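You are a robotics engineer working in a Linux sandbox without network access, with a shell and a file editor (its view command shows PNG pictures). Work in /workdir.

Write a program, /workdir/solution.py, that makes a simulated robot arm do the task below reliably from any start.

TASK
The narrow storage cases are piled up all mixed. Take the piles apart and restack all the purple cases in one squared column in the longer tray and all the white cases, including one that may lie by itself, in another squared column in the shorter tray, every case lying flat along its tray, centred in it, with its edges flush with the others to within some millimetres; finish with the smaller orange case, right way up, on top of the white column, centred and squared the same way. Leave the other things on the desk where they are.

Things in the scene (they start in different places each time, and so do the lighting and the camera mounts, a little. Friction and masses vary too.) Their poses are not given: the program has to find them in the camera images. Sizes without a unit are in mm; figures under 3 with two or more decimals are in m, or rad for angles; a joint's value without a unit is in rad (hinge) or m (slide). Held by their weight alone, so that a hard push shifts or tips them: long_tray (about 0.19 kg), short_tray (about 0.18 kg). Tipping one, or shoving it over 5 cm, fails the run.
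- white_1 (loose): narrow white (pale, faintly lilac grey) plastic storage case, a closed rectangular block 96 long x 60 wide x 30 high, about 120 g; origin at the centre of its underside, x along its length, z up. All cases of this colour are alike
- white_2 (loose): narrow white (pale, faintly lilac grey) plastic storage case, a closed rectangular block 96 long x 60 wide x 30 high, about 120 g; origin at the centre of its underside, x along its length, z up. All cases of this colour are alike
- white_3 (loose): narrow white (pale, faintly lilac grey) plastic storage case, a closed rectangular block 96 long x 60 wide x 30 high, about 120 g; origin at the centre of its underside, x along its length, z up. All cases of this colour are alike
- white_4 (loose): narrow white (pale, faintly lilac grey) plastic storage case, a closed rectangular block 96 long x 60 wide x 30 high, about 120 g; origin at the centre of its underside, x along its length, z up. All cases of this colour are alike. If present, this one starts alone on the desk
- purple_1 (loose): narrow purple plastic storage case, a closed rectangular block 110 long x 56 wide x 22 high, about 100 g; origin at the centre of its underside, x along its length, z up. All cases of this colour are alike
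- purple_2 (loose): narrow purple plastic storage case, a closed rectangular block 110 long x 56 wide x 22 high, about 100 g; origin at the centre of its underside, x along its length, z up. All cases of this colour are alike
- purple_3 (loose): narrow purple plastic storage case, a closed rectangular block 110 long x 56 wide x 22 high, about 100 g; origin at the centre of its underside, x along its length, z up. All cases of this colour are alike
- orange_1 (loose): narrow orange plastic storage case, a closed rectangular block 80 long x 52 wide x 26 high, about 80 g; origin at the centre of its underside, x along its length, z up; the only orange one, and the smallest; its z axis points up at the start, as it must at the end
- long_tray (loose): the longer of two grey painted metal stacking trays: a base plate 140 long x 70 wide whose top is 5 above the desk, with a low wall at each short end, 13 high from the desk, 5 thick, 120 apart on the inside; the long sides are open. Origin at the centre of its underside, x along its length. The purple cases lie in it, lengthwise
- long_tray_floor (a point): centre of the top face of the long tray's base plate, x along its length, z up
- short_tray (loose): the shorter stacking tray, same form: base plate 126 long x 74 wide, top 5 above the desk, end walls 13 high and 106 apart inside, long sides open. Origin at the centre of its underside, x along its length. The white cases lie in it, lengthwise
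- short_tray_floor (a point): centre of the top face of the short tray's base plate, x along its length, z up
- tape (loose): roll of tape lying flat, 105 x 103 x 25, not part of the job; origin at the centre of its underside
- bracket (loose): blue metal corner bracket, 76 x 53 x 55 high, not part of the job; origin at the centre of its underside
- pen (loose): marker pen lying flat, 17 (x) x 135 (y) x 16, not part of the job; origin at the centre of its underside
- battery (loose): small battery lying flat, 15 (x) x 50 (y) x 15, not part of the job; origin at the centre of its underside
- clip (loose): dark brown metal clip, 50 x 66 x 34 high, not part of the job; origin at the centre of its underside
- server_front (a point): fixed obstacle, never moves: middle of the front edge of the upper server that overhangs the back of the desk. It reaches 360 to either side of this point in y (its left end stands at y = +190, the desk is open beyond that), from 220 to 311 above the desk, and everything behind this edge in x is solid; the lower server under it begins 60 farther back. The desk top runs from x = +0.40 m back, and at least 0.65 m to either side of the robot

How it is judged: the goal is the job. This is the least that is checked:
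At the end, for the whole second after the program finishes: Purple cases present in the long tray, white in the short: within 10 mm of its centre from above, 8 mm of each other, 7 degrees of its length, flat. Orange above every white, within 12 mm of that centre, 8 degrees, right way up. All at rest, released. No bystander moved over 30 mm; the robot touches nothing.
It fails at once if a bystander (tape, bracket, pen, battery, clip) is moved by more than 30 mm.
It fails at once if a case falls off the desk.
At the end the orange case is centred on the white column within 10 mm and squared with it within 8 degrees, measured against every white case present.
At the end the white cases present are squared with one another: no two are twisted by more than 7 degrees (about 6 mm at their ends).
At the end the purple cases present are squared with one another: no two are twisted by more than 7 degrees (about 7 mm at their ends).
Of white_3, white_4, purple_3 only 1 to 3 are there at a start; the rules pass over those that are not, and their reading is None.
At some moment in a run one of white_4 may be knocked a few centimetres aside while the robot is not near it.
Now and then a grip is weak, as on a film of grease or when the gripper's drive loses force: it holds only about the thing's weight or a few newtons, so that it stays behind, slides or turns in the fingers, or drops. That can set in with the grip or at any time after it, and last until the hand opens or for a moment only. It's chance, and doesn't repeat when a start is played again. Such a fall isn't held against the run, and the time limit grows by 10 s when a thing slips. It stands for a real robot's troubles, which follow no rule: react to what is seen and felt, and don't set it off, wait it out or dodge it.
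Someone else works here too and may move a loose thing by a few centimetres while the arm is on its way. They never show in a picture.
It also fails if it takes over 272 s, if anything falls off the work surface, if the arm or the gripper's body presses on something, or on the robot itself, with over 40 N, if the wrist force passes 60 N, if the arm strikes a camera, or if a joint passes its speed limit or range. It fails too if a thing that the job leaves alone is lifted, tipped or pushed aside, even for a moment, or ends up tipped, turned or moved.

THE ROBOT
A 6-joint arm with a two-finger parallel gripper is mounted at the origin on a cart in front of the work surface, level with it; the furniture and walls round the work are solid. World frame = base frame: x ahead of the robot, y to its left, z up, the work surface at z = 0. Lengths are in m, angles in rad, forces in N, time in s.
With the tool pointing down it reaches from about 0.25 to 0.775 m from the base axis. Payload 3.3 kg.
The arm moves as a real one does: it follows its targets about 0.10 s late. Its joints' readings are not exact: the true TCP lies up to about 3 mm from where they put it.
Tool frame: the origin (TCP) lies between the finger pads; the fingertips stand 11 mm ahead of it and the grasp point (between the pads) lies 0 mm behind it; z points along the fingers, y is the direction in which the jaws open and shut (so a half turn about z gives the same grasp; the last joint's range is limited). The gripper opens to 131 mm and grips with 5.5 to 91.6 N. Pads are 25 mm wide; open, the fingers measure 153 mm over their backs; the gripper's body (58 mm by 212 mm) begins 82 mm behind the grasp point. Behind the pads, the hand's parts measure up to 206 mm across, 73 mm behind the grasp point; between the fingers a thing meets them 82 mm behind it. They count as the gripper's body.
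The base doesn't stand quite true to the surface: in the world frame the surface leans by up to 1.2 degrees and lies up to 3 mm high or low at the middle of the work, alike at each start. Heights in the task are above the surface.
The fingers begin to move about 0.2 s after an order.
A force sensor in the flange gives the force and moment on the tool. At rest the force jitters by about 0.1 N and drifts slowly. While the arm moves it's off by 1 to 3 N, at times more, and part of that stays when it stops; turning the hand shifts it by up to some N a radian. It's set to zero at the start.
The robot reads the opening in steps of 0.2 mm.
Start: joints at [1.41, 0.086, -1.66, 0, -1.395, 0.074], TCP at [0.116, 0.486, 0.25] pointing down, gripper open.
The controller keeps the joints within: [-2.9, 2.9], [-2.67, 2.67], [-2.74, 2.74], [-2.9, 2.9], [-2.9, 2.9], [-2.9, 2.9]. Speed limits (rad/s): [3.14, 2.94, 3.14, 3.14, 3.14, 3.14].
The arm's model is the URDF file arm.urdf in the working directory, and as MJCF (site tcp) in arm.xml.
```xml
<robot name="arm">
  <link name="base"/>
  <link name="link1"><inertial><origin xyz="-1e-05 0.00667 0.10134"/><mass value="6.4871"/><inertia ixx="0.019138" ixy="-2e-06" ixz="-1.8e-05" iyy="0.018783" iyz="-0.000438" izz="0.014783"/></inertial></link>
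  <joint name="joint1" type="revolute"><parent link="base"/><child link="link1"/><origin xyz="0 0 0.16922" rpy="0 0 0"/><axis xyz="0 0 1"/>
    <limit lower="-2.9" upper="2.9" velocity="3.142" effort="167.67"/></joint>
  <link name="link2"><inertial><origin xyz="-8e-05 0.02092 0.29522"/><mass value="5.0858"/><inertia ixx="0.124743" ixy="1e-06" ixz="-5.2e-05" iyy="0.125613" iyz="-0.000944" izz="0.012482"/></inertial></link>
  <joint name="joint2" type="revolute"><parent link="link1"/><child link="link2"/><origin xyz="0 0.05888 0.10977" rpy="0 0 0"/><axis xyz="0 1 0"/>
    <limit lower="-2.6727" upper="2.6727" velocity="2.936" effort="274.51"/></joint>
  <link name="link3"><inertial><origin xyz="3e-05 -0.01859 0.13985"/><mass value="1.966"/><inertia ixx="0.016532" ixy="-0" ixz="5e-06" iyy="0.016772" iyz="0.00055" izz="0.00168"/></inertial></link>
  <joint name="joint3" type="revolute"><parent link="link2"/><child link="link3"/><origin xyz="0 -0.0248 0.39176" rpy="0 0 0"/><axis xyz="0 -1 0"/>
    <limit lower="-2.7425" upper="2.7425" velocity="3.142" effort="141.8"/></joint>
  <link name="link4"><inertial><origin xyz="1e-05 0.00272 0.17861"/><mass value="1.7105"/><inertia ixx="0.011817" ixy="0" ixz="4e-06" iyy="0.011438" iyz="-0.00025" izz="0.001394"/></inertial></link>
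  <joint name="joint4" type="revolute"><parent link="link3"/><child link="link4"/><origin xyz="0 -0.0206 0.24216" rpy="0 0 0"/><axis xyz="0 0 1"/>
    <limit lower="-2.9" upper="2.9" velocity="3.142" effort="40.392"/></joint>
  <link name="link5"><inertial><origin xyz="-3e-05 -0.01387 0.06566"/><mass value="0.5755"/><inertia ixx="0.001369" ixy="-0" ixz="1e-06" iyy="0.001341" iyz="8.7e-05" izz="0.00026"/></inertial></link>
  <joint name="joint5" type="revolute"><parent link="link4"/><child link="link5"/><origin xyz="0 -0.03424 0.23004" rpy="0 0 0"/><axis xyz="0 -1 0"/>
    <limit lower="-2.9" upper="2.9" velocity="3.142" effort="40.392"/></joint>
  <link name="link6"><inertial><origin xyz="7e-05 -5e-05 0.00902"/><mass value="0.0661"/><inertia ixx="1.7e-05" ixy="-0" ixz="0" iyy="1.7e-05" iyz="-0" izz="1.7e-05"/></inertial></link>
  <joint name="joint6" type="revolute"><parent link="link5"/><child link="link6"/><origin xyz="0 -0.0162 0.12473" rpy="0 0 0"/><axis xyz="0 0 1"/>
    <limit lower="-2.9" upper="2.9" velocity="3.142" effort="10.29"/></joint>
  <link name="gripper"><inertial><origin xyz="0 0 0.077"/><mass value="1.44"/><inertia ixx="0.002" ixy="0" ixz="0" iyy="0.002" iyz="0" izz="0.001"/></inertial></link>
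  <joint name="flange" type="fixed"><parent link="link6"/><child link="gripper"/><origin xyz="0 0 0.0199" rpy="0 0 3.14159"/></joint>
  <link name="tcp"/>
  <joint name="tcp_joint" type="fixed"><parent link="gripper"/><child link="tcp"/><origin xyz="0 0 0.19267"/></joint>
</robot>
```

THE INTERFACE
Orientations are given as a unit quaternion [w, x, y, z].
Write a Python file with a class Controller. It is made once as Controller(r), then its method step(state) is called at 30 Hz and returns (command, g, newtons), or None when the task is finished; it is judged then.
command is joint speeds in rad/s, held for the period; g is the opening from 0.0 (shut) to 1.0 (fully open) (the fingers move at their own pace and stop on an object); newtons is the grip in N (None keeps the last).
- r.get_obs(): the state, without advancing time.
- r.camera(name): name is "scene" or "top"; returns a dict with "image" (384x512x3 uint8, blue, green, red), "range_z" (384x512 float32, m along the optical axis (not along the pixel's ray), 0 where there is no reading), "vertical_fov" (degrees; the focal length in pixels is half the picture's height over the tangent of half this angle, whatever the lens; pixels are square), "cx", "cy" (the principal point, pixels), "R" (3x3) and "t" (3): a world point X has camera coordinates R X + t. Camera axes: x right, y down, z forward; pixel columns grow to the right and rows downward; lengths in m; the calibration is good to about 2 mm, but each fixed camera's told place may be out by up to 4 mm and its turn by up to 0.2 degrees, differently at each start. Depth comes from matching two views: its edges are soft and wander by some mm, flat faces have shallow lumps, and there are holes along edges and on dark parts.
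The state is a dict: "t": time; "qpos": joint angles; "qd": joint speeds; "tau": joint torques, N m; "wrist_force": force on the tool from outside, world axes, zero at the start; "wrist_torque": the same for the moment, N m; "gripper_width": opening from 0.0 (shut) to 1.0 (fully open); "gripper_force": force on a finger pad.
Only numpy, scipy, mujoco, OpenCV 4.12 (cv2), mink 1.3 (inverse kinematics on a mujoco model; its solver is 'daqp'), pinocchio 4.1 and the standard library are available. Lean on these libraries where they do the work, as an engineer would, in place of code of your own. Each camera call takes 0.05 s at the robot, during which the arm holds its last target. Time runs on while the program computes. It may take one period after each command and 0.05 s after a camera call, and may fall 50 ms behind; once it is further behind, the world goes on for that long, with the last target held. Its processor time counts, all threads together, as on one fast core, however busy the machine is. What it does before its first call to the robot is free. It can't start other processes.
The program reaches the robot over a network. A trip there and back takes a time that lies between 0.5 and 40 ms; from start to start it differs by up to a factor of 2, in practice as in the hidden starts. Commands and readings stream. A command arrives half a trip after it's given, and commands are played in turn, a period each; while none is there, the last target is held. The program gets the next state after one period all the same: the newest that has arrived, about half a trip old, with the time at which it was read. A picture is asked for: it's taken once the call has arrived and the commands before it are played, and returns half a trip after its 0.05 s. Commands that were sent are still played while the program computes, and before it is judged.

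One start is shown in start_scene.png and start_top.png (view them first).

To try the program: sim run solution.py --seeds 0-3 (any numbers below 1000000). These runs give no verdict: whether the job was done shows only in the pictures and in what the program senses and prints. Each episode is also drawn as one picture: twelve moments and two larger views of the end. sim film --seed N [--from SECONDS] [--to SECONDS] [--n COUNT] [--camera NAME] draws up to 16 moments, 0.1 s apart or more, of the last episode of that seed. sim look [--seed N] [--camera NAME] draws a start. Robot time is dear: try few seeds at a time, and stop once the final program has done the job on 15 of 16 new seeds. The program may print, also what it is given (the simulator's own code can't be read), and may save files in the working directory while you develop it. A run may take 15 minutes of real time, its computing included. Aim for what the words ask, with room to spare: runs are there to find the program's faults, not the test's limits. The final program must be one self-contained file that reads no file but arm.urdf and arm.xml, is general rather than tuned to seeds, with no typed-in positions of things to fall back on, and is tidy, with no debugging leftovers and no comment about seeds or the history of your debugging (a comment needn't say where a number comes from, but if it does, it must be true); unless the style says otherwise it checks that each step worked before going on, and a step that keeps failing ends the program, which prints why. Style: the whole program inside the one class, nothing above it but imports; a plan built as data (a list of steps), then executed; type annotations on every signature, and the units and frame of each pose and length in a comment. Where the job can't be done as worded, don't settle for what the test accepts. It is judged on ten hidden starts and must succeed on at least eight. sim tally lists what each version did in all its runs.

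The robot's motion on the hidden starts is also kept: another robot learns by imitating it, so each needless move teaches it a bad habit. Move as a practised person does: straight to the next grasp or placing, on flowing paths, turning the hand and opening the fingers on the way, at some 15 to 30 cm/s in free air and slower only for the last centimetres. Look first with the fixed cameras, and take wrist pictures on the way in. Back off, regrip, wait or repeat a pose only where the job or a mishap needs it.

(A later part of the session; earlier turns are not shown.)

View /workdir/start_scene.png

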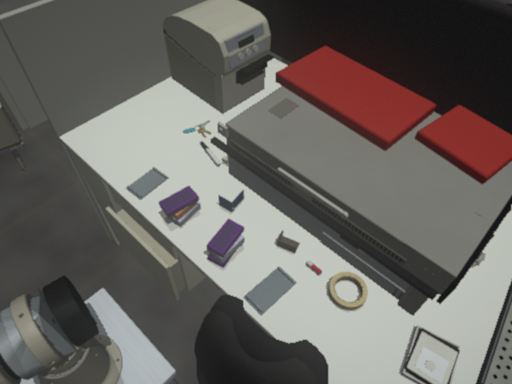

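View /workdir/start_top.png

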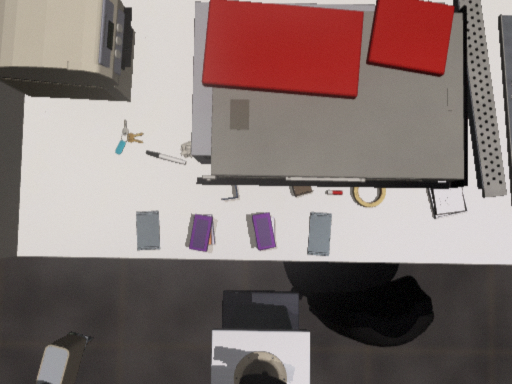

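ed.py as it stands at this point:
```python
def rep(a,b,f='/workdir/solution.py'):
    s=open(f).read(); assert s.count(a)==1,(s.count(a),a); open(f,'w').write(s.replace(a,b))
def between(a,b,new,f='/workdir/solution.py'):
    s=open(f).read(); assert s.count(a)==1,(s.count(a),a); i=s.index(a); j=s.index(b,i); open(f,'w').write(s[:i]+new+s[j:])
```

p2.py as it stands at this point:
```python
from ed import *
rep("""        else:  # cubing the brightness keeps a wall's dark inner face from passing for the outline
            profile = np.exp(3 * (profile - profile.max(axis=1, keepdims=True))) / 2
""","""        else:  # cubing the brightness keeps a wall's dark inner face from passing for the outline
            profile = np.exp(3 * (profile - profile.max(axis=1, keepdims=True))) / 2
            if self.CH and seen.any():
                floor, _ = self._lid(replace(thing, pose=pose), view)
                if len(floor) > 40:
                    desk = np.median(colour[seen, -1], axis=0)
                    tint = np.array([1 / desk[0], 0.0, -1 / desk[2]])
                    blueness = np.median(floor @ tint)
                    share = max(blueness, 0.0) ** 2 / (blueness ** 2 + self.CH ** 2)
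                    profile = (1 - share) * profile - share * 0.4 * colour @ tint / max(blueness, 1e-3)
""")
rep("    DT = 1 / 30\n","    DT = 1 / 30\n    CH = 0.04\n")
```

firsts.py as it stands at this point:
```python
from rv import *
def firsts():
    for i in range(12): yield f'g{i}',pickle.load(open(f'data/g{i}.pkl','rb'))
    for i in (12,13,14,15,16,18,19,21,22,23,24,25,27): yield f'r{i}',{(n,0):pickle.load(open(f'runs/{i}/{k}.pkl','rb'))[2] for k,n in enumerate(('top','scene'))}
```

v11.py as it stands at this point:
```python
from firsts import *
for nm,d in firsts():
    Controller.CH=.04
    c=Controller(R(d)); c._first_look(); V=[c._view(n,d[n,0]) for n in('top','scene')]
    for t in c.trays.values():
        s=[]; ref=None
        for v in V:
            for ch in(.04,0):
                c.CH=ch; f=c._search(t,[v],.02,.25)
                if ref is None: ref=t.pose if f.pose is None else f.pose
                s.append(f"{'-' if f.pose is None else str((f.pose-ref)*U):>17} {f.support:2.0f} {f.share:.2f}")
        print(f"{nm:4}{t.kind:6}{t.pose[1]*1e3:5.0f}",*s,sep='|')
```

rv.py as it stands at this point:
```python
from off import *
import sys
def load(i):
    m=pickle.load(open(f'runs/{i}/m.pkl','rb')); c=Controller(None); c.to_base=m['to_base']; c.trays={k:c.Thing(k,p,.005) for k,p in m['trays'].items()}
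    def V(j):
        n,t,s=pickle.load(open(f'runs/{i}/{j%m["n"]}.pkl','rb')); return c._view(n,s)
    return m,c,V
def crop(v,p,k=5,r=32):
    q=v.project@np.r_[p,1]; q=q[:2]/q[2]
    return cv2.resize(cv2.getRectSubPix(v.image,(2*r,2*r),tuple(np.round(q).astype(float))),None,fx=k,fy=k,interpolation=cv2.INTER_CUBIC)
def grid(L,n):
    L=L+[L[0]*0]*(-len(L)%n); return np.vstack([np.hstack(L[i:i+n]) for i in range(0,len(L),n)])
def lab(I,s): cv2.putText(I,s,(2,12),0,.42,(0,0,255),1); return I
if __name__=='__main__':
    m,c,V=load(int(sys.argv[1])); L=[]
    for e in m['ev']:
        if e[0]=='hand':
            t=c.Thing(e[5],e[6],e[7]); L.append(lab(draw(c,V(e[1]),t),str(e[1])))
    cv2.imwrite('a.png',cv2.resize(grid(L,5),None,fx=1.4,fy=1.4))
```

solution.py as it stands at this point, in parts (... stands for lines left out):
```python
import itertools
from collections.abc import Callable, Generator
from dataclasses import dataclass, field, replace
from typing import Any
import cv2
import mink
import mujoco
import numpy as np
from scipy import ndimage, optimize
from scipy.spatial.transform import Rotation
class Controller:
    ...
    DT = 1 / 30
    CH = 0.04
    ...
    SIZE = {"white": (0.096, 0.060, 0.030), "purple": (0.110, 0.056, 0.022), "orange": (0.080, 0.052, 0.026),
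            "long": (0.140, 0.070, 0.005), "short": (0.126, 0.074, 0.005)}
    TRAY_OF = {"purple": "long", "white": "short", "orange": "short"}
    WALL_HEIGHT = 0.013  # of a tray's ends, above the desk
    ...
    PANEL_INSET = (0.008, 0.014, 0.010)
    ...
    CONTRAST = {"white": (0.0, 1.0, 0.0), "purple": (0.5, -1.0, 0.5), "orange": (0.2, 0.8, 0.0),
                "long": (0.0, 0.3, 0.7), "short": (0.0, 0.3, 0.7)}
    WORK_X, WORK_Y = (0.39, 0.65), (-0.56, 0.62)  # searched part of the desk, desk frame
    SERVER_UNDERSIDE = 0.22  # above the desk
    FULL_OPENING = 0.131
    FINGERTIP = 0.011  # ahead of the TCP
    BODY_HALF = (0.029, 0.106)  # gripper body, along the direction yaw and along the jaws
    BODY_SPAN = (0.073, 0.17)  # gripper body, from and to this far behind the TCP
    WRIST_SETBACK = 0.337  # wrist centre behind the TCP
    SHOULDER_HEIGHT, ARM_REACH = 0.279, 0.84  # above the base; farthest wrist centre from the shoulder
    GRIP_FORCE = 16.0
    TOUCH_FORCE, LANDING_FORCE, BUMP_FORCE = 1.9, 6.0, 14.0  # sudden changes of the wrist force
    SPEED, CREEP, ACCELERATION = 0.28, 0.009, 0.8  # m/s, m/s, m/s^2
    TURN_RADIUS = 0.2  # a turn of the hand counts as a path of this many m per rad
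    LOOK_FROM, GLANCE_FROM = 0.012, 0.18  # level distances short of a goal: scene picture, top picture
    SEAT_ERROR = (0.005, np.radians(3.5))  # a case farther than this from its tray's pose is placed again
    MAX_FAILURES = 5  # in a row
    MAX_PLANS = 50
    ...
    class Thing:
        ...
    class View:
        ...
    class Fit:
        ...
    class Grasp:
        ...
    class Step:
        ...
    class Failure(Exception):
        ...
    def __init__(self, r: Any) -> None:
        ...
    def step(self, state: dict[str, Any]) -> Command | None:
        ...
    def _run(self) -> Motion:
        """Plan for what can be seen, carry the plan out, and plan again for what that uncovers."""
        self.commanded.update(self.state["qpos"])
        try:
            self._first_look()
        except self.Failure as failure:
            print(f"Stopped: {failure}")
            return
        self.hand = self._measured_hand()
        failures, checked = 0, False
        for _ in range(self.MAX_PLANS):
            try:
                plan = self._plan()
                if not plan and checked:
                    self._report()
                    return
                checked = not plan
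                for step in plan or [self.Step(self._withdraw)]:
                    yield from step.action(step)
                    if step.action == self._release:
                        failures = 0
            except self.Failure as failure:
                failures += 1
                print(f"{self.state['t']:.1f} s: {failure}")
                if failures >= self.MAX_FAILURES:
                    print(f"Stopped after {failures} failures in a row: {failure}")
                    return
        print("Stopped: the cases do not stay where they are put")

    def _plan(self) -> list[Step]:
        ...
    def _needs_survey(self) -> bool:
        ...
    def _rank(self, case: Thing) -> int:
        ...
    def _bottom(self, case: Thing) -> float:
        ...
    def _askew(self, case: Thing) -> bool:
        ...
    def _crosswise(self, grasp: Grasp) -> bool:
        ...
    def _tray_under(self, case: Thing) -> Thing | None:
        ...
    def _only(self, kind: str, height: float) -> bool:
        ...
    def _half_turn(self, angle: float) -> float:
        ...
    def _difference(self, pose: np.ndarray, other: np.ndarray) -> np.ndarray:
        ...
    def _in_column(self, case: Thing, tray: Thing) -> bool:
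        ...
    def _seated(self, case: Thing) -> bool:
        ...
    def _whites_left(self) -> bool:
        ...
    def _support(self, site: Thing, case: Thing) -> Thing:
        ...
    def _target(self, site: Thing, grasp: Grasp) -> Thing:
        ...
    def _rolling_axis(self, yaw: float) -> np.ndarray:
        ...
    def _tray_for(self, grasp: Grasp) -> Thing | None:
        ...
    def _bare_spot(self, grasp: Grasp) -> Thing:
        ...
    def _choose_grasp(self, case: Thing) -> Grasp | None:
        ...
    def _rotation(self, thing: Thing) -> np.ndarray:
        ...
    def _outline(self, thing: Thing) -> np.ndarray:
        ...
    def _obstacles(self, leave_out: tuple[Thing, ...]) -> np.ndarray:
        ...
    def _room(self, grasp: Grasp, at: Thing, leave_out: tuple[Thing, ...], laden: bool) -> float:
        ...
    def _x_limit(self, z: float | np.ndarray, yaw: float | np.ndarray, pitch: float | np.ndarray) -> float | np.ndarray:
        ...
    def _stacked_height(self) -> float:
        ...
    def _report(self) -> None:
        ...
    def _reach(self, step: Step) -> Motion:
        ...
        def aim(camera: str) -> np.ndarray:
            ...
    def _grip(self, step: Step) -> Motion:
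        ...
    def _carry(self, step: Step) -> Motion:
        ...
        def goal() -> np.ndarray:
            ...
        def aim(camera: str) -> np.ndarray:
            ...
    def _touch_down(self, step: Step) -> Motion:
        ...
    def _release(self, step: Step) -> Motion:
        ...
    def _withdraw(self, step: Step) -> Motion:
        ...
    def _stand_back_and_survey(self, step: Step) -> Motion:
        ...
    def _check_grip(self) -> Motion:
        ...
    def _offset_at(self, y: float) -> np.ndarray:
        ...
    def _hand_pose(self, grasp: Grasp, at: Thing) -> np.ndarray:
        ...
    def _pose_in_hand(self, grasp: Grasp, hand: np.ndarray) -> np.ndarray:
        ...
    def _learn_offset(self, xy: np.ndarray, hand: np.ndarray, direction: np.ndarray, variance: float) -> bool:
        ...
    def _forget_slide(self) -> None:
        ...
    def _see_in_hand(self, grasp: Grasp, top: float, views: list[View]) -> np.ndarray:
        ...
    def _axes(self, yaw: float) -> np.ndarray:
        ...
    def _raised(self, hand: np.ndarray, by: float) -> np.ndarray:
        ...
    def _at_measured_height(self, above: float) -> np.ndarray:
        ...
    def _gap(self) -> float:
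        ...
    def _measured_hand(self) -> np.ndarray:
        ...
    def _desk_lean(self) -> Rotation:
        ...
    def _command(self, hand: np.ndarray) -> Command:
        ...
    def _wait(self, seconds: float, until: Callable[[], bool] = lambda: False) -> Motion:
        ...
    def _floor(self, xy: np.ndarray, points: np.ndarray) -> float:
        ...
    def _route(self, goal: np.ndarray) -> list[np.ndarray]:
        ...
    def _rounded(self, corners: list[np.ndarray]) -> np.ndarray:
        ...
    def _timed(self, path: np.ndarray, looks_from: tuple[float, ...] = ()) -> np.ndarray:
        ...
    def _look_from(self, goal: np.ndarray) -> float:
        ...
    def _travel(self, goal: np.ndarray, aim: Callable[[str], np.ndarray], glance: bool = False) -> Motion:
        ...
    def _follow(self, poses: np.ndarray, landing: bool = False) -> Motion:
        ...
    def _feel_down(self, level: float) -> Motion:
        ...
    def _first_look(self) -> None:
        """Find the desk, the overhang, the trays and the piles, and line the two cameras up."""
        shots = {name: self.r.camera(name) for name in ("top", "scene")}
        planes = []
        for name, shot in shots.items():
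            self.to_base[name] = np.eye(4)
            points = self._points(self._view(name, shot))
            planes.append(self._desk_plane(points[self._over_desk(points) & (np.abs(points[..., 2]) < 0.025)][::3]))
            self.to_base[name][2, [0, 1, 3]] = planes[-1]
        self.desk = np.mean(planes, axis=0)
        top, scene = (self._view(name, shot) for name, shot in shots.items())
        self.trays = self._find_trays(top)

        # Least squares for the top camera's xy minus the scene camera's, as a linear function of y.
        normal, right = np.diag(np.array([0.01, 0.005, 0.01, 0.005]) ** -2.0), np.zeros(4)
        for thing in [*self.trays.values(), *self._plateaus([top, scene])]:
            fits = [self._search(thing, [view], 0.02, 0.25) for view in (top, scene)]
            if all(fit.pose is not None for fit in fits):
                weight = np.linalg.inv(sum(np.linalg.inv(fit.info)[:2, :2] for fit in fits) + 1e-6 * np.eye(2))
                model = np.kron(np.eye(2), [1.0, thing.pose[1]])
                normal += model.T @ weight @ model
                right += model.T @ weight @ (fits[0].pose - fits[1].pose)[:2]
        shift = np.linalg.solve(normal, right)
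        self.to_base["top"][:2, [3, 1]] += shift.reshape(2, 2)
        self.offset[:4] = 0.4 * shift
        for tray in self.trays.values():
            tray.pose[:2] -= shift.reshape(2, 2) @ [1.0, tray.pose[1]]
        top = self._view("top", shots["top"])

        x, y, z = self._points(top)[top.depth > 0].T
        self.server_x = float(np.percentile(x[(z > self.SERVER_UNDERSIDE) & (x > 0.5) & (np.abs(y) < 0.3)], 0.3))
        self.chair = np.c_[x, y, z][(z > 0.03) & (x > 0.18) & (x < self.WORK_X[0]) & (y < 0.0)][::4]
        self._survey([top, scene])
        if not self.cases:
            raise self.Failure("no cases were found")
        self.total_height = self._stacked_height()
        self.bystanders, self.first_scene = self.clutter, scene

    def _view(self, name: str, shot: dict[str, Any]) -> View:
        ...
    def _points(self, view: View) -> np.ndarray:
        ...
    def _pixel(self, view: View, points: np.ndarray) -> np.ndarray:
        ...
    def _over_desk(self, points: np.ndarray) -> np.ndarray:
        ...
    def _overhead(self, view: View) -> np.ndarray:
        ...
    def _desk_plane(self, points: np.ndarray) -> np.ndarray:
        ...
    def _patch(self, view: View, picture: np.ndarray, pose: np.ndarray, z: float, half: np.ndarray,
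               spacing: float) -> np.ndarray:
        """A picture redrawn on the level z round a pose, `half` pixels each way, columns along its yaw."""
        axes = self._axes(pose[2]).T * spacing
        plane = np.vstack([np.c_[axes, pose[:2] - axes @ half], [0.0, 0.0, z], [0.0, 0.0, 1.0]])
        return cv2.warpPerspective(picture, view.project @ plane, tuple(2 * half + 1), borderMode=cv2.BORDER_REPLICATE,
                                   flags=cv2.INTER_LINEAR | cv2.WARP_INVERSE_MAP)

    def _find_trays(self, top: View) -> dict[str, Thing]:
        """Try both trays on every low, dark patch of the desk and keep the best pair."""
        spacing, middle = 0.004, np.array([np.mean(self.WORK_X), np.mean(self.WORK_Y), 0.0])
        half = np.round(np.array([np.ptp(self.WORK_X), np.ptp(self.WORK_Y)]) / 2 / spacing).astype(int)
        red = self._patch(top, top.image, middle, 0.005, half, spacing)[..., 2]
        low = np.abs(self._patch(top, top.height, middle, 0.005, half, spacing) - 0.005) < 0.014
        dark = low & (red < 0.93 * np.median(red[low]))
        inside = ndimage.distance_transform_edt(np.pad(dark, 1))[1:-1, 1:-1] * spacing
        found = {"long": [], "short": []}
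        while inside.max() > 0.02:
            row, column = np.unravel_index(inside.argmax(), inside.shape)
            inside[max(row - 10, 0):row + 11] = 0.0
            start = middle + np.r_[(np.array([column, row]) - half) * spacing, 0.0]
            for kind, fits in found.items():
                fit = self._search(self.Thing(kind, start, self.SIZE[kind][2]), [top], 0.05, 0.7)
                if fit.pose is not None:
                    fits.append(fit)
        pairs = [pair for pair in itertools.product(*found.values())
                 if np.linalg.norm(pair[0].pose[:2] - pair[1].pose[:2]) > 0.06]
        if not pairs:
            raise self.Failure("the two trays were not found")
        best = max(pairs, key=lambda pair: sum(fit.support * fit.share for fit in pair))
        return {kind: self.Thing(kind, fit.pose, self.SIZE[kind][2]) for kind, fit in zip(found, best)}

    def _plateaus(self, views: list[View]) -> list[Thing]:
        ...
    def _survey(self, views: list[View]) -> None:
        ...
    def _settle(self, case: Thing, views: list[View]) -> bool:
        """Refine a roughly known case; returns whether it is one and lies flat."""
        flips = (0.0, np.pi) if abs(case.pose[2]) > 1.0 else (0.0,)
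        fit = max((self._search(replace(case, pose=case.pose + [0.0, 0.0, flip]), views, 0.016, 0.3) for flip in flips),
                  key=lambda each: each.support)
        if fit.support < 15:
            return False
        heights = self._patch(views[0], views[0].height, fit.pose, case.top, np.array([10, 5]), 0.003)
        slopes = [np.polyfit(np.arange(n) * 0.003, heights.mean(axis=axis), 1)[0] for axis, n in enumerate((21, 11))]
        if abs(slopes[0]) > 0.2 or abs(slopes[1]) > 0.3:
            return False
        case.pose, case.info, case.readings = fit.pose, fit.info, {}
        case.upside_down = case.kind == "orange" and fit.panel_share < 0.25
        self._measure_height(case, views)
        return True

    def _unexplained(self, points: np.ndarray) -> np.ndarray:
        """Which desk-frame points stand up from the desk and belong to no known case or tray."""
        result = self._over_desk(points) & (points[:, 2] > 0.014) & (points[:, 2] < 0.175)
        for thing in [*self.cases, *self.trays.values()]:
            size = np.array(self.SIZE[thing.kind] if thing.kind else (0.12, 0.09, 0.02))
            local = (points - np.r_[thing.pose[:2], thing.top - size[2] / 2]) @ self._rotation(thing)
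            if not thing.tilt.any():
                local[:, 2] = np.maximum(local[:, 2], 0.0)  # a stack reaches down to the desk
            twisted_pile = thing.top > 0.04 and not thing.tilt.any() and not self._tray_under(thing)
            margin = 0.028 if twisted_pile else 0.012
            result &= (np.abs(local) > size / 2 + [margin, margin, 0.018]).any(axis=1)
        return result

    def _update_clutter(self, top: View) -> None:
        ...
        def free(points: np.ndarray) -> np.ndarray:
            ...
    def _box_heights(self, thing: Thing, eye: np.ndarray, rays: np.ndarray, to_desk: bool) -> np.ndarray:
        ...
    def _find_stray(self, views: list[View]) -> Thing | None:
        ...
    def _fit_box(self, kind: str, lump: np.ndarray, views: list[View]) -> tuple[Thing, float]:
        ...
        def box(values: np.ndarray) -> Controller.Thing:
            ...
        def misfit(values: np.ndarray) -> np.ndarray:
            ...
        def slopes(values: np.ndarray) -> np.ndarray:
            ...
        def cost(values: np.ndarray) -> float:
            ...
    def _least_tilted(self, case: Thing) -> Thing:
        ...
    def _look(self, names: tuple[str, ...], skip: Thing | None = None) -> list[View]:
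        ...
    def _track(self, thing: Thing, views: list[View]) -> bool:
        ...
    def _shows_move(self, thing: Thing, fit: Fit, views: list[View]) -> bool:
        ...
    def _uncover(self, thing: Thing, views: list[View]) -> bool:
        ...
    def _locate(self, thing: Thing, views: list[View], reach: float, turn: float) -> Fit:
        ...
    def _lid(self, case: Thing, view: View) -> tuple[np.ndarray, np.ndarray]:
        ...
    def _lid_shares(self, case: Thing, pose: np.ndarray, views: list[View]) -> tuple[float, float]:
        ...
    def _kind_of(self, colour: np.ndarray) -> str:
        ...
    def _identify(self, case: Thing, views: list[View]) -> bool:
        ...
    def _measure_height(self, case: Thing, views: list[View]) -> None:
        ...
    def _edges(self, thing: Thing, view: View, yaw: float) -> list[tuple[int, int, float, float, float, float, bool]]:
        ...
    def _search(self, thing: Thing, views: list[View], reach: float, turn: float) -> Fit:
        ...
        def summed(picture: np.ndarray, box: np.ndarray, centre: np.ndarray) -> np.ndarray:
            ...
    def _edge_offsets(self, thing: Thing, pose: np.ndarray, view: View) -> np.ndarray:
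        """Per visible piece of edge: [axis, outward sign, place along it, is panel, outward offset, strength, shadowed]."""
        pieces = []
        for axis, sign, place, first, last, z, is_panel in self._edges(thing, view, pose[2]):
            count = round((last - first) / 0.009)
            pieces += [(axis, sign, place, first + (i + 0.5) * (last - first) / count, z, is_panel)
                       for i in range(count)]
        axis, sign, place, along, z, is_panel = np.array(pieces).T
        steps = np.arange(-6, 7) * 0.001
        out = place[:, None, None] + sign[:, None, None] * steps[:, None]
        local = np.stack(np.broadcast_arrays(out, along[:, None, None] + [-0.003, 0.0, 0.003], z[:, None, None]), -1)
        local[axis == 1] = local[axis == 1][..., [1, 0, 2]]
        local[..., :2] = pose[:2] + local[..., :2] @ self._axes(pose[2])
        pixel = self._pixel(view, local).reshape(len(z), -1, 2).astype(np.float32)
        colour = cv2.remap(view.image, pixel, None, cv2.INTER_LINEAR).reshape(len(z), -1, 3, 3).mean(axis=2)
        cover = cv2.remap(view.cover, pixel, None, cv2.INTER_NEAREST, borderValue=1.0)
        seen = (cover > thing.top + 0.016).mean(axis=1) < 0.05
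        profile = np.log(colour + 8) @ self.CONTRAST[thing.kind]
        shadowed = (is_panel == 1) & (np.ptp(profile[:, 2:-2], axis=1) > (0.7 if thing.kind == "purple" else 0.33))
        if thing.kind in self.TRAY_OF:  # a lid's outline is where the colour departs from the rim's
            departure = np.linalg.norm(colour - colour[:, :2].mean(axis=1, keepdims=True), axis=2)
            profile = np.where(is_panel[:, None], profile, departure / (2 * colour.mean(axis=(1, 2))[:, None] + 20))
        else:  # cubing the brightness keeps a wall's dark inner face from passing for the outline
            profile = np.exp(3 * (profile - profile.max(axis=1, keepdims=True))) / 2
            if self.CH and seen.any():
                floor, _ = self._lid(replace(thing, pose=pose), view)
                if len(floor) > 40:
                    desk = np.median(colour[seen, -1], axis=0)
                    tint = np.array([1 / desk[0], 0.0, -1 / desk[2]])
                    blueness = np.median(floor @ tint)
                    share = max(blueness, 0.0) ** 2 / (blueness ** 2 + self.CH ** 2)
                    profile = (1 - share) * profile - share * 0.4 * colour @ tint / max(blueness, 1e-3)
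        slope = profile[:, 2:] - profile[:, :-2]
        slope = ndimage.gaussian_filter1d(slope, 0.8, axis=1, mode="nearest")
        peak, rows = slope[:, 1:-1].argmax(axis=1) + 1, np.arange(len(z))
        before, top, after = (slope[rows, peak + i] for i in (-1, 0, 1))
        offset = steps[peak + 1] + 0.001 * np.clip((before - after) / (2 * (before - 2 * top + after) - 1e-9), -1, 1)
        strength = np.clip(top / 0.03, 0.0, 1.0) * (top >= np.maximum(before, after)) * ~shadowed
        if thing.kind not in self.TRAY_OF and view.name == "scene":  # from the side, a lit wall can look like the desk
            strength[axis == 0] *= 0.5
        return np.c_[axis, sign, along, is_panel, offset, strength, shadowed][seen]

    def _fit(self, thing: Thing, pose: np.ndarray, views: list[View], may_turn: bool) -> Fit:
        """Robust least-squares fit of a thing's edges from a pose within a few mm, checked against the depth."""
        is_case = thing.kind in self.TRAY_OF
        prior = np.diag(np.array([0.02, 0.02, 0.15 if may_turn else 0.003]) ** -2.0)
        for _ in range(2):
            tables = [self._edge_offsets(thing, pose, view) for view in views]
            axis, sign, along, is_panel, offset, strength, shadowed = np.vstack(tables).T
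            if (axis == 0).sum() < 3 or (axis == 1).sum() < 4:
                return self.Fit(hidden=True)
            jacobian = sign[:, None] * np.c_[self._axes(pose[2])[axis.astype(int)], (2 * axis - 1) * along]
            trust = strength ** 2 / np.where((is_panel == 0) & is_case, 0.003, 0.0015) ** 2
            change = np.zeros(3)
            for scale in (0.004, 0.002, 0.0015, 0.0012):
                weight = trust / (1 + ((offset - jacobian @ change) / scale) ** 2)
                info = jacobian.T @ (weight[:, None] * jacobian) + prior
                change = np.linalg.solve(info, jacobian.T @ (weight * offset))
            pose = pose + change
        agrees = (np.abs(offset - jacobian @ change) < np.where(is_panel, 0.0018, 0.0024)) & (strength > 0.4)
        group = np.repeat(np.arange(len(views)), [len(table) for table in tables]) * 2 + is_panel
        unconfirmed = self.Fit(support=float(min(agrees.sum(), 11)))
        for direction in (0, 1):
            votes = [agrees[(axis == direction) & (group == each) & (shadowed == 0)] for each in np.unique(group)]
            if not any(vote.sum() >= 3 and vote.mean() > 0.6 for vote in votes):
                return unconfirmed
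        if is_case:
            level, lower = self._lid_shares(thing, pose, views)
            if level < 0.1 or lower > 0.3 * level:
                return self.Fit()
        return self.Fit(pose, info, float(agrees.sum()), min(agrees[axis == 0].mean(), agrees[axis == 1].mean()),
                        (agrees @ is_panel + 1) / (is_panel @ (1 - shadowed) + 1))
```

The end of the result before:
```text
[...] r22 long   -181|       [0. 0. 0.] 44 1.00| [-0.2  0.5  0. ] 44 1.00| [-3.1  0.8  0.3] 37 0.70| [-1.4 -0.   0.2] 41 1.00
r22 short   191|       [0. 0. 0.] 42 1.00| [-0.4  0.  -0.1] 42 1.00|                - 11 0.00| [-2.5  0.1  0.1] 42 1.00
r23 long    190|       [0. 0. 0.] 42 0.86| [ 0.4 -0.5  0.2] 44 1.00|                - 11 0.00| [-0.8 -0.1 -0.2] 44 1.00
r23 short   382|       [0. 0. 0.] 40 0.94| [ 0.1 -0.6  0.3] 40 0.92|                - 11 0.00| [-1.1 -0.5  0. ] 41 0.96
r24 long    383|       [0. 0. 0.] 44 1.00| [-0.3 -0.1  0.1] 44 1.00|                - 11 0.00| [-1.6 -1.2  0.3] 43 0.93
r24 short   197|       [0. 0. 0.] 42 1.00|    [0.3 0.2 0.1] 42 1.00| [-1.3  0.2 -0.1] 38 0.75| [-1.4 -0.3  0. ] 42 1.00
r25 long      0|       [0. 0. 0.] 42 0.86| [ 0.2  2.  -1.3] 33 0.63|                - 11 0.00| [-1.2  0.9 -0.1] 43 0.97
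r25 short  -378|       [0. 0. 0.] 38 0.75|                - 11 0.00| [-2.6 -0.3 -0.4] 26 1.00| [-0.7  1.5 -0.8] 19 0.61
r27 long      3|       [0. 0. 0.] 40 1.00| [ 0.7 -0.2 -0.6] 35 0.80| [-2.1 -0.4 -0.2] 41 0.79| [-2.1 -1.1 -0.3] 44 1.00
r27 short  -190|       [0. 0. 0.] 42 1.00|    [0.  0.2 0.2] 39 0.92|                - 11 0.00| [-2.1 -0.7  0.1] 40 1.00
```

```bash
cd /workdir && cp sol_bak1.py solution.py && cat > p2.py <<'E'
from ed import *
rep("""            profile = np.exp(3 * (profile - profile.max(axis=1, keepdims=True))) / 2
""","""            profile = np.exp(3 * (profile - profile.max(axis=1, keepdims=True))) / 2
            if view.name == "top" and seen.any():
                profile = self._without_shadows(profile, colour, np.median(colour[seen, -1], axis=0),
                                                self._lid(replace(thing, pose=pose), view)[0])
""")
rep("""    def _fit(self, thing: Thing, pose""",'''    def _without_shadows(self, profile: np.ndarray, colour: np.ndarray, desk: np.ndarray,
                         floor: np.ndarray) -> np.ndarray:
        """Edge profiles of an empty tray. Shadows have the desk's tint, so if the floor is bluer, tint shows the edge."""
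        if len(floor) < 150:
            return profile
        tint = np.array([1.0, 0.0, -1.0]) / (desk + 1)
        blueness = max(np.median(floor @ tint), 1e-3)
        share = blueness ** 2 / (blueness ** 2 + 0.04 ** 2)
        return (1 - share) * profile - share * 0.4 * colour @ tint / blueness

    def _fit(self, thing: Thing, pose''')
rep("self.trays = self._find_trays(top)","self.trays = self._find_trays(top, scene)")
rep("def _find_trays(self, top: View)","def _find_trays(self, top: View, scene: View)")
rep("""                fit = self._search(self.Thing(kind, start, self.SIZE[kind][2]), [top], 0.05, 0.7)
                if fit.pose is not None:
                    fits.append(fit)
""","""                tries = (self._search(self.Thing(kind, start, self.SIZE[kind][2]), [view], 0.05, 0.7)
                         for view in (top, scene))
                if fit := next((each for each in tries if each.pose is not None), None):
                    heights = self._patch(top, top.height, fit.pose, 0.005, np.array([16, 11]), spacing)
                    if np.mean((heights > 0.022) & (heights < 1)) < 0.02:  # else it is a pile's shadow
                        fits.append(fit)
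""")
rep("""        try:
            self._first_look()
        except self.Failure as failure:
            print(f"Stopped: {failure}")
            return
        self.hand = self._measured_hand()
        failures, checked = 0, False
        for _ in range(self.MAX_PLANS):
            try:
""","""        failures, checked = 0, False
        for _ in range(self.MAX_PLANS):
            try:
                if self.first_scene is None:
                    self._first_look()
                    self.hand = self._measured_hand()
""")
E
python p2.py; cat > v11.py <<'E'
from firsts import *
for nm,d in firsts():
  for k in (0,1):
    if ('top',k) not in d: continue
    c=Controller(R(d,k)); os_=c._search; S=[]
    def s(t,v,a,b):
        f=os_(t,v,a,b)
        if a==.05 and f.pose is not None: S.append(f"{t.kind[0]}{v[0].name[0]}{f.pose[1]*1e3:.0f}:{f.support*f.share:.0f}")
        return f
    c._search=s; t0=time.process_time(); c._first_look()
    print(nm,round(time.process_time()-t0,2),*[t.pose*U for t in c.trays.values()],[round(t.top*1e3) for t in c.cases],*S)
E
python v11.py
```

```text
g0 0.27 [476.6  -1.2  -4.1] [ 473.4 -382.   -11.5] [108, 74, 30] st-378:35 lt2:36
g0 0.25 [476.3  -1.2  -4.2] [ 473.6 -382.   -11.5] [108, 74, 30] lt-380:24 st-378:38 lt2:44
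g1 0.34 [ 462.9 -185.2    3. ] [459.    4.   -7.3] [78, 52, 30] st4:42 lt-187:44
g1 0.32 [ 462.7 -185.1    2.9] [459.2   3.9  -7.1] [78, 52, 30] st4:42 lt-187:44 st167:12
g2 0.23 [457.7 380.9 -10. ] [462.6 196.1   4.1] [78, 74] lt189:32 st190:42 lt374:37
g2 0.22 [458.  380.8 -10. ] [462.5 196.2   3.8] [78] lt190:24 st190:42 lt374:32
g3 0.26 [460.1 193.    3.1] [470.   -0.1  11.2] [108, 74, 30] st0:39 lt193:39
g3 0.28 [460.2 193.1   3.1] [470.   -0.1  11.2] [108, 74, 30] st0:39 lt193:39
g4 0.28 [ 462.  -186.3   -3.1] [473.6 380.3   2.6] [108, 74, 30] st380:35 lt-184:44
g4 0.27 [ 462.1 -186.4   -3.1] [473.5 380.1   2.4] [108, 74, 30] st380:35 lt-184:35
g5 0.25 [461.2   4.7   9.2] [475.2 378.6   0.1] [108, 74, 30] lt371:27 st371:38 lt0:39
g5 0.25 [461.5   4.8   9.2] [475.4 378.9   0.3] [108, 74, 30] lt371:28 st371:39 lt-0:41
g6 0.23 [ 475.1 -185.6    2.3] [471.1 190.8  -4.2] [78, 74] lt-186:44 st192:42
g6 0.23 [ 475.1 -185.6    2.4] [470.6 190.8  -4.5] [78, 74] lt-186:44 st192:42
g7 0.23 [ 453.  -182.7    6.5] [ 459.7 -374.3    5.5] [78, 52, 30] lt-377:23 st-376:35 lt-184:44
g7 0.27 [ 452.8 -182.6    6.6] [ 459.7 -374.2    5.5] [78, 52, 30] lt-376:22 st-376:42 lt-184:42 lt119:9 st116:8
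g8 0.26 [ 463.9 -379.    -1.7] [ 463.5 -193.6    3.5] [108, 74, 30] lt-381:39 ss-379:28 st-195:32
g8 0.27 [ 464.  -379.    -1.7] [ 463.6 -193.6    3.5] [108, 74, 30] lt-381:39 st-381:21 st-195:36
g9 0.25 [479.4 377.2   9.9] [466.4   7.2   9.4] [108, 74, 30] st8:38 lt379:44
g9 0.24 [479.1 377.2   9.8] [466.3   7.2   9.2] [108, 74, 30] lt7:23 st8:38 lt379:40
g10 0.49 [473.5   1.1   6.5] [ 465.7 -381.3    1.4] [108, 74, 30] st-381:38 lt1:44
g10 0.46 [472.6   0.9   6.6] [ 465.  -381.3    1.5] [108, 74, 30] st-381:22 lt1:36
g11 0.25 [472.6  -7.   -7. ] [477.8 379.8  -8.7] [108, 74, 30] st386:42 lt-2:44
g11 0.26 [473.   -7.1  -7.1] [477.4 379.8  -8.8] [108, 74, 30] st386:42 lt-2:44
r12 0.26 [ 463.9 -379.    -1.7] [ 463.5 -193.6    3.5] [108, 74, 30] lt-381:39 ss-379:28 st-195:32
r13 0.2 [457.9 188.3  -1.3] [ 468.4 -193.7   -8.9] [108, 74] lt-196:23 st-195:42 lt184:28
r14 0.49 [473.5   1.1   6.5] [ 465.7 -381.3    1.4] [108, 74, 30] st-381:38 lt1:44
r15 0.26 [479.4 377.2   9.9] [466.4   7.2   9.4] [108, 74, 30] st8:38 lt379:44
r16 0.27 [ 466.5 -186.8    8.9] [ 461.5 -384.7   10.5] [108, 74, 30] lt-381:22 st-380:42 lt-182:44
r18 0.21 [463.5   4.4  -2.2] [468.3 194.4  -3.4] [78, 74] lt4:32 lt194:22 st194:35
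r19 0.32 [469.5 190.7   6.8] [463.7   6.6   3.7] [78, 52, 30] st3:42 lt189:44
r21 0.25 [ 460.1 -380.4    2.8] [ 460.4 -188.4    9.7] [108, 52, 30] lt-374:44 ss-380:28 st-183:42
r22 0.27 [ 457.8 -181.6  -10.5] [460.8 190.8  -7.3] [108, 74, 30] lt191:23 st190:42 lt-182:44
r23 0.25 [480.9 189.9 -11. ] [467.2 381.4   3. ] [108, 74] lt386:31 st387:38 lt195:44
r24 0.24 [473.  381.9   4.6] [469.9 196.6  -3.6] [108, 74, 30] lt200:20 st200:42 lt386:44
r25 0.34 [476.7   0.7   6.9] [ 462.4 -376.6   -3.5] [78, 74] st-380:31 lt-5:36 ls386:10 st429:12
r27 0.2 [453.7   2.7   7. ] [ 463.5 -190.6    9.4] [108, 52] lt-191:27 st-192:42 lt0:40
```

```bash
cd /workdir && cat > v12.py <<'E'
from firsts import *
d=pickle.load(open('data/g2.pkl','rb'))
for k in(0,1):
    c=Controller(R(d,k)); c._first_look(); V=[c._view(n,d[n,k]) for n in('top','scene')]
    for t in c._plateaus(V):
        f=c._search(t,V,.016,.3); print(t.kind,t.pose*U,t.top*1e3,None if f.pose is None else f.pose*U,f.support,f.share,c._settle(t,V))
v=V[0]
cv2.imwrite('b.png',np.vstack([cv2.resize(a[190:280,100:420],None,fx=5,fy=5,interpolation=0) for a in(v.image,cv2.applyColorMap(np.clip(v.height*2000,0,255).astype(np.uint8),2))]))
E
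python v12.py
```

View /workdir/b.png

```text
purple [474.8   3.1 -22.9] 77.99999999999999 [469.8   3.5 -20.8] 111.0 0.8055555555555556 True
purple [ 467.6 -378.9  -22.6] 74.0 [ 471.4 -382.9  -18.8] 113.0 0.9404761904761905 True
purple [474.7   2.8 -23.2] 77.99999999999999 [469.9   3.5 -20.8] 109.0 0.8055555555555556 True
purple [ 466.7 -377.1  -19.5] 74.0 [ 471.6 -382.8  -18.7] 114.0 0.9523809523809523 False
```

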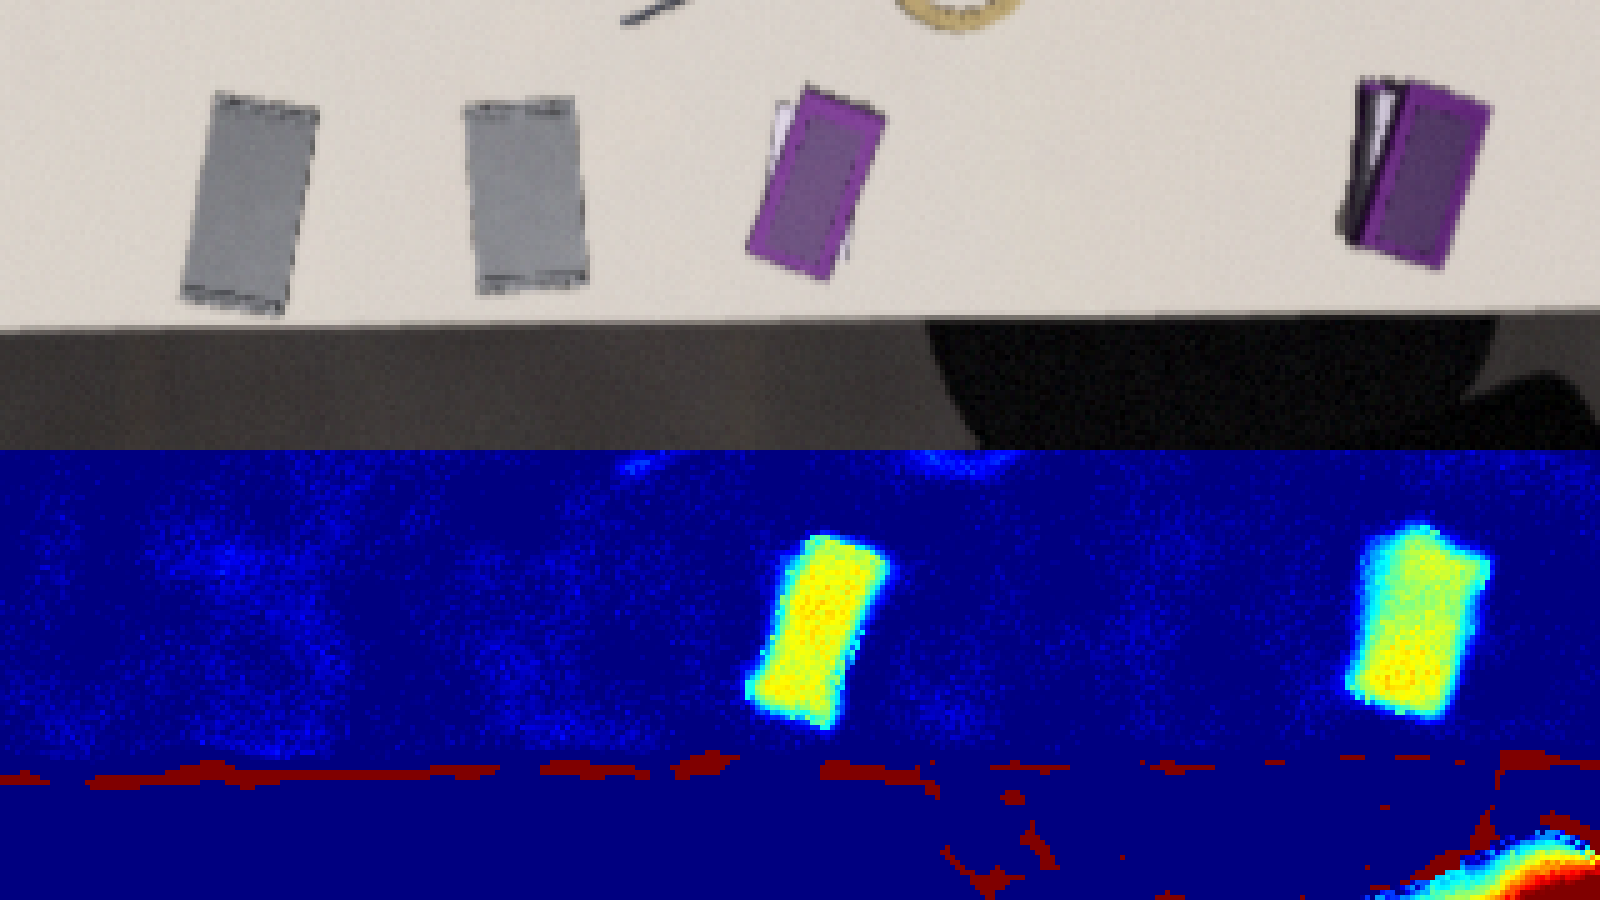

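```bash
cd /workdir && cat > p2.py <<'E'
from ed import *
between("        heights = self._patch(views[0], views[0].height, fit.pose, case.top, np.array([10, 5]), 0.003)","        case.pose, case.info, case.readings","""        started = self.first_scene is not None  # at the start every case lies flat
        if started and self._slopes(replace(case, pose=fit.pose), views):
            return False
""")
rep('''    def _unexplained(self''','''    def _slopes(self, case: Thing, views: list[View]) -> bool:
        """Whether a case's lid slopes by more than the lumps in the depth, averaged over the views that show it."""
        lids = [self._patch(view, view.height, case.pose, case.top, np.array([12, 5]), 0.003) for view in views]
        heights = np.mean([lids[0], *(lid for lid in lids[1:] if np.abs(lid - case.top).max() < 0.025)], axis=0)
        along, across = (np.polyfit(np.arange(len(line)) * 0.003, line, 1)[0]
                         for line in (heights.mean(axis=0), heights.mean(axis=1)))
        return abs(along) > 0.2 or abs(across) > 0.3

    def _unexplained(self''')
E
python p2.py; cat > v13.py <<'E'
from rv import *
from multiprocessing import Pool
def one(i):
    m,c,V=load(i); out=[]
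    for j in range(m['n']-2):
        E=[e for e in m['ev'] if e[0]=='track' and e[1]==j and e[5] in c.TRAY_OF]
        if not E: continue
        v=V(j)
        if v.name!='top': continue
        P=c._plateaus([v]); oh=c._overhead(v).astype('f')
        for e in E:
            if c._patch(v,oh,e[6],e[7],np.array([22,14]),.003).max()>0: continue
            p=[t for t in P if np.linalg.norm(t.pose[:2]-e[6][:2])<.03]
            r='noplateau' if not p else 'nofit' if not c._settle(p[0],[v]) else 'wrong' if p[0].kind!=e[5] or np.linalg.norm(p[0].pose[:2]-e[6][:2])>.005 else 'slope' if c._slopes(p[0],[v]) else 'ok'
            out.append((r,i,j,e[5],round(e[7]*1e3),round(e[6][1]*1e3)))
    return out
if __name__=='__main__':
    with Pool(4) as P: O=sum(P.map(one,range(1,28)),[])
    from collections import Counter
    print(Counter(o[0] for o in O)); print([o for o in O if o[0]!='ok'])
E
python v13.py
```

```text
Counter({'ok': 1164, 'nofit': 43, 'slope': 8, 'noplateau': 1})
[('slope', 1, 13, 'white', 52, -382), ('nofit', 2, 3, 'white', 30, -195), ('nofit', 2, 7, 'white', 30, -195), ('nofit', 2, 9, 'white', 30, -195), ('nofit', 2, 13, 'white', 30, -195), ('nofit', 3, 3, 'white', 30, 1), ('nofit', 3, 7, 'white', 30, 1), ('nofit', 3, 9, 'white', 30, 1), ('nofit', 3, 13, 'white', 30, 1), ('nofit', 3, 15, 'white', 30, 1), ('nofit', 3, 19, 'white', 30, 1), ('nofit', 3, 22, 'white', 30, 1), ('nofit', 3, 26, 'white', 30, 1), ('nofit', 3, 28, 'white', 30, 1), ('nofit', 3, 32, 'white', 30, 1), ('nofit', 3, 34, 'white', 30, 1), ('nofit', 3, 38, 'white', 30, 1), ('nofit', 3, 40, 'white', 30, 1), ('nofit', 3, 44, 'white', 30, 1), ('nofit', 3, 50, 'white', 30, 1), ('slope', 3, 62, 'purple', 71, -185), ('nofit', 6, 45, 'white', 30, -185), ('nofit', 7, 3, 'white', 30, 190), ('nofit', 7, 7, 'white', 30, 190), ('nofit', 7, 13, 'white', 30, 189), ('nofit', 7, 21, 'white', 30, 189), ('noplateau', 7, 25, 'white', 30, 190), ('nofit', 7, 29, 'white', 30, 226), ('nofit', 7, 33, 'white', 30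, 226), ('nofit', 7, 35, 'white', 30, 226), ('nofit', 7, 38, 'white', 30, 226), ('nofit', 7, 38, 'white', 30, 1), ('nofit', 7, 40, 'white', 30, 226), ('nofit', 7, 44, 'white', 30, 226), ('slope', 8, 7, 'orange', 56, 388), ('nofit', 9, 3, 'white', 30, -195), ('nofit', 9, 6, 'white', 30, -195), ('nofit', 9, 8, 'white', 30, -195), ('nofit', 9, 12, 'white', 30, -195), ('nofit', 10, 54, 'white', 30, -185), ('slope', 11, 37, 'orange', 56, 388), ('nofit', 12, 34, 'white', 30, 145), ('nofit', 12, 38, 'white', 30, 145), ('slope', 15, 46, 'white', 35, -60), ('slope', 15, 50, 'white', 35, -60), ('slope', 15, 57, 'white', 35, -60), ('slope', 15, 61, 'white', 35, -60), ('nofit', 15, 68, 'white', 30, -335), ('nofit', 15, 72, 'white', 30, -335), ('nofit', 15, 74, 'white', 30, -335), ('nofit', 15, 78, 'white', 30, -334), ('nofit', 16, 19, 'white', 52, 1)]
```

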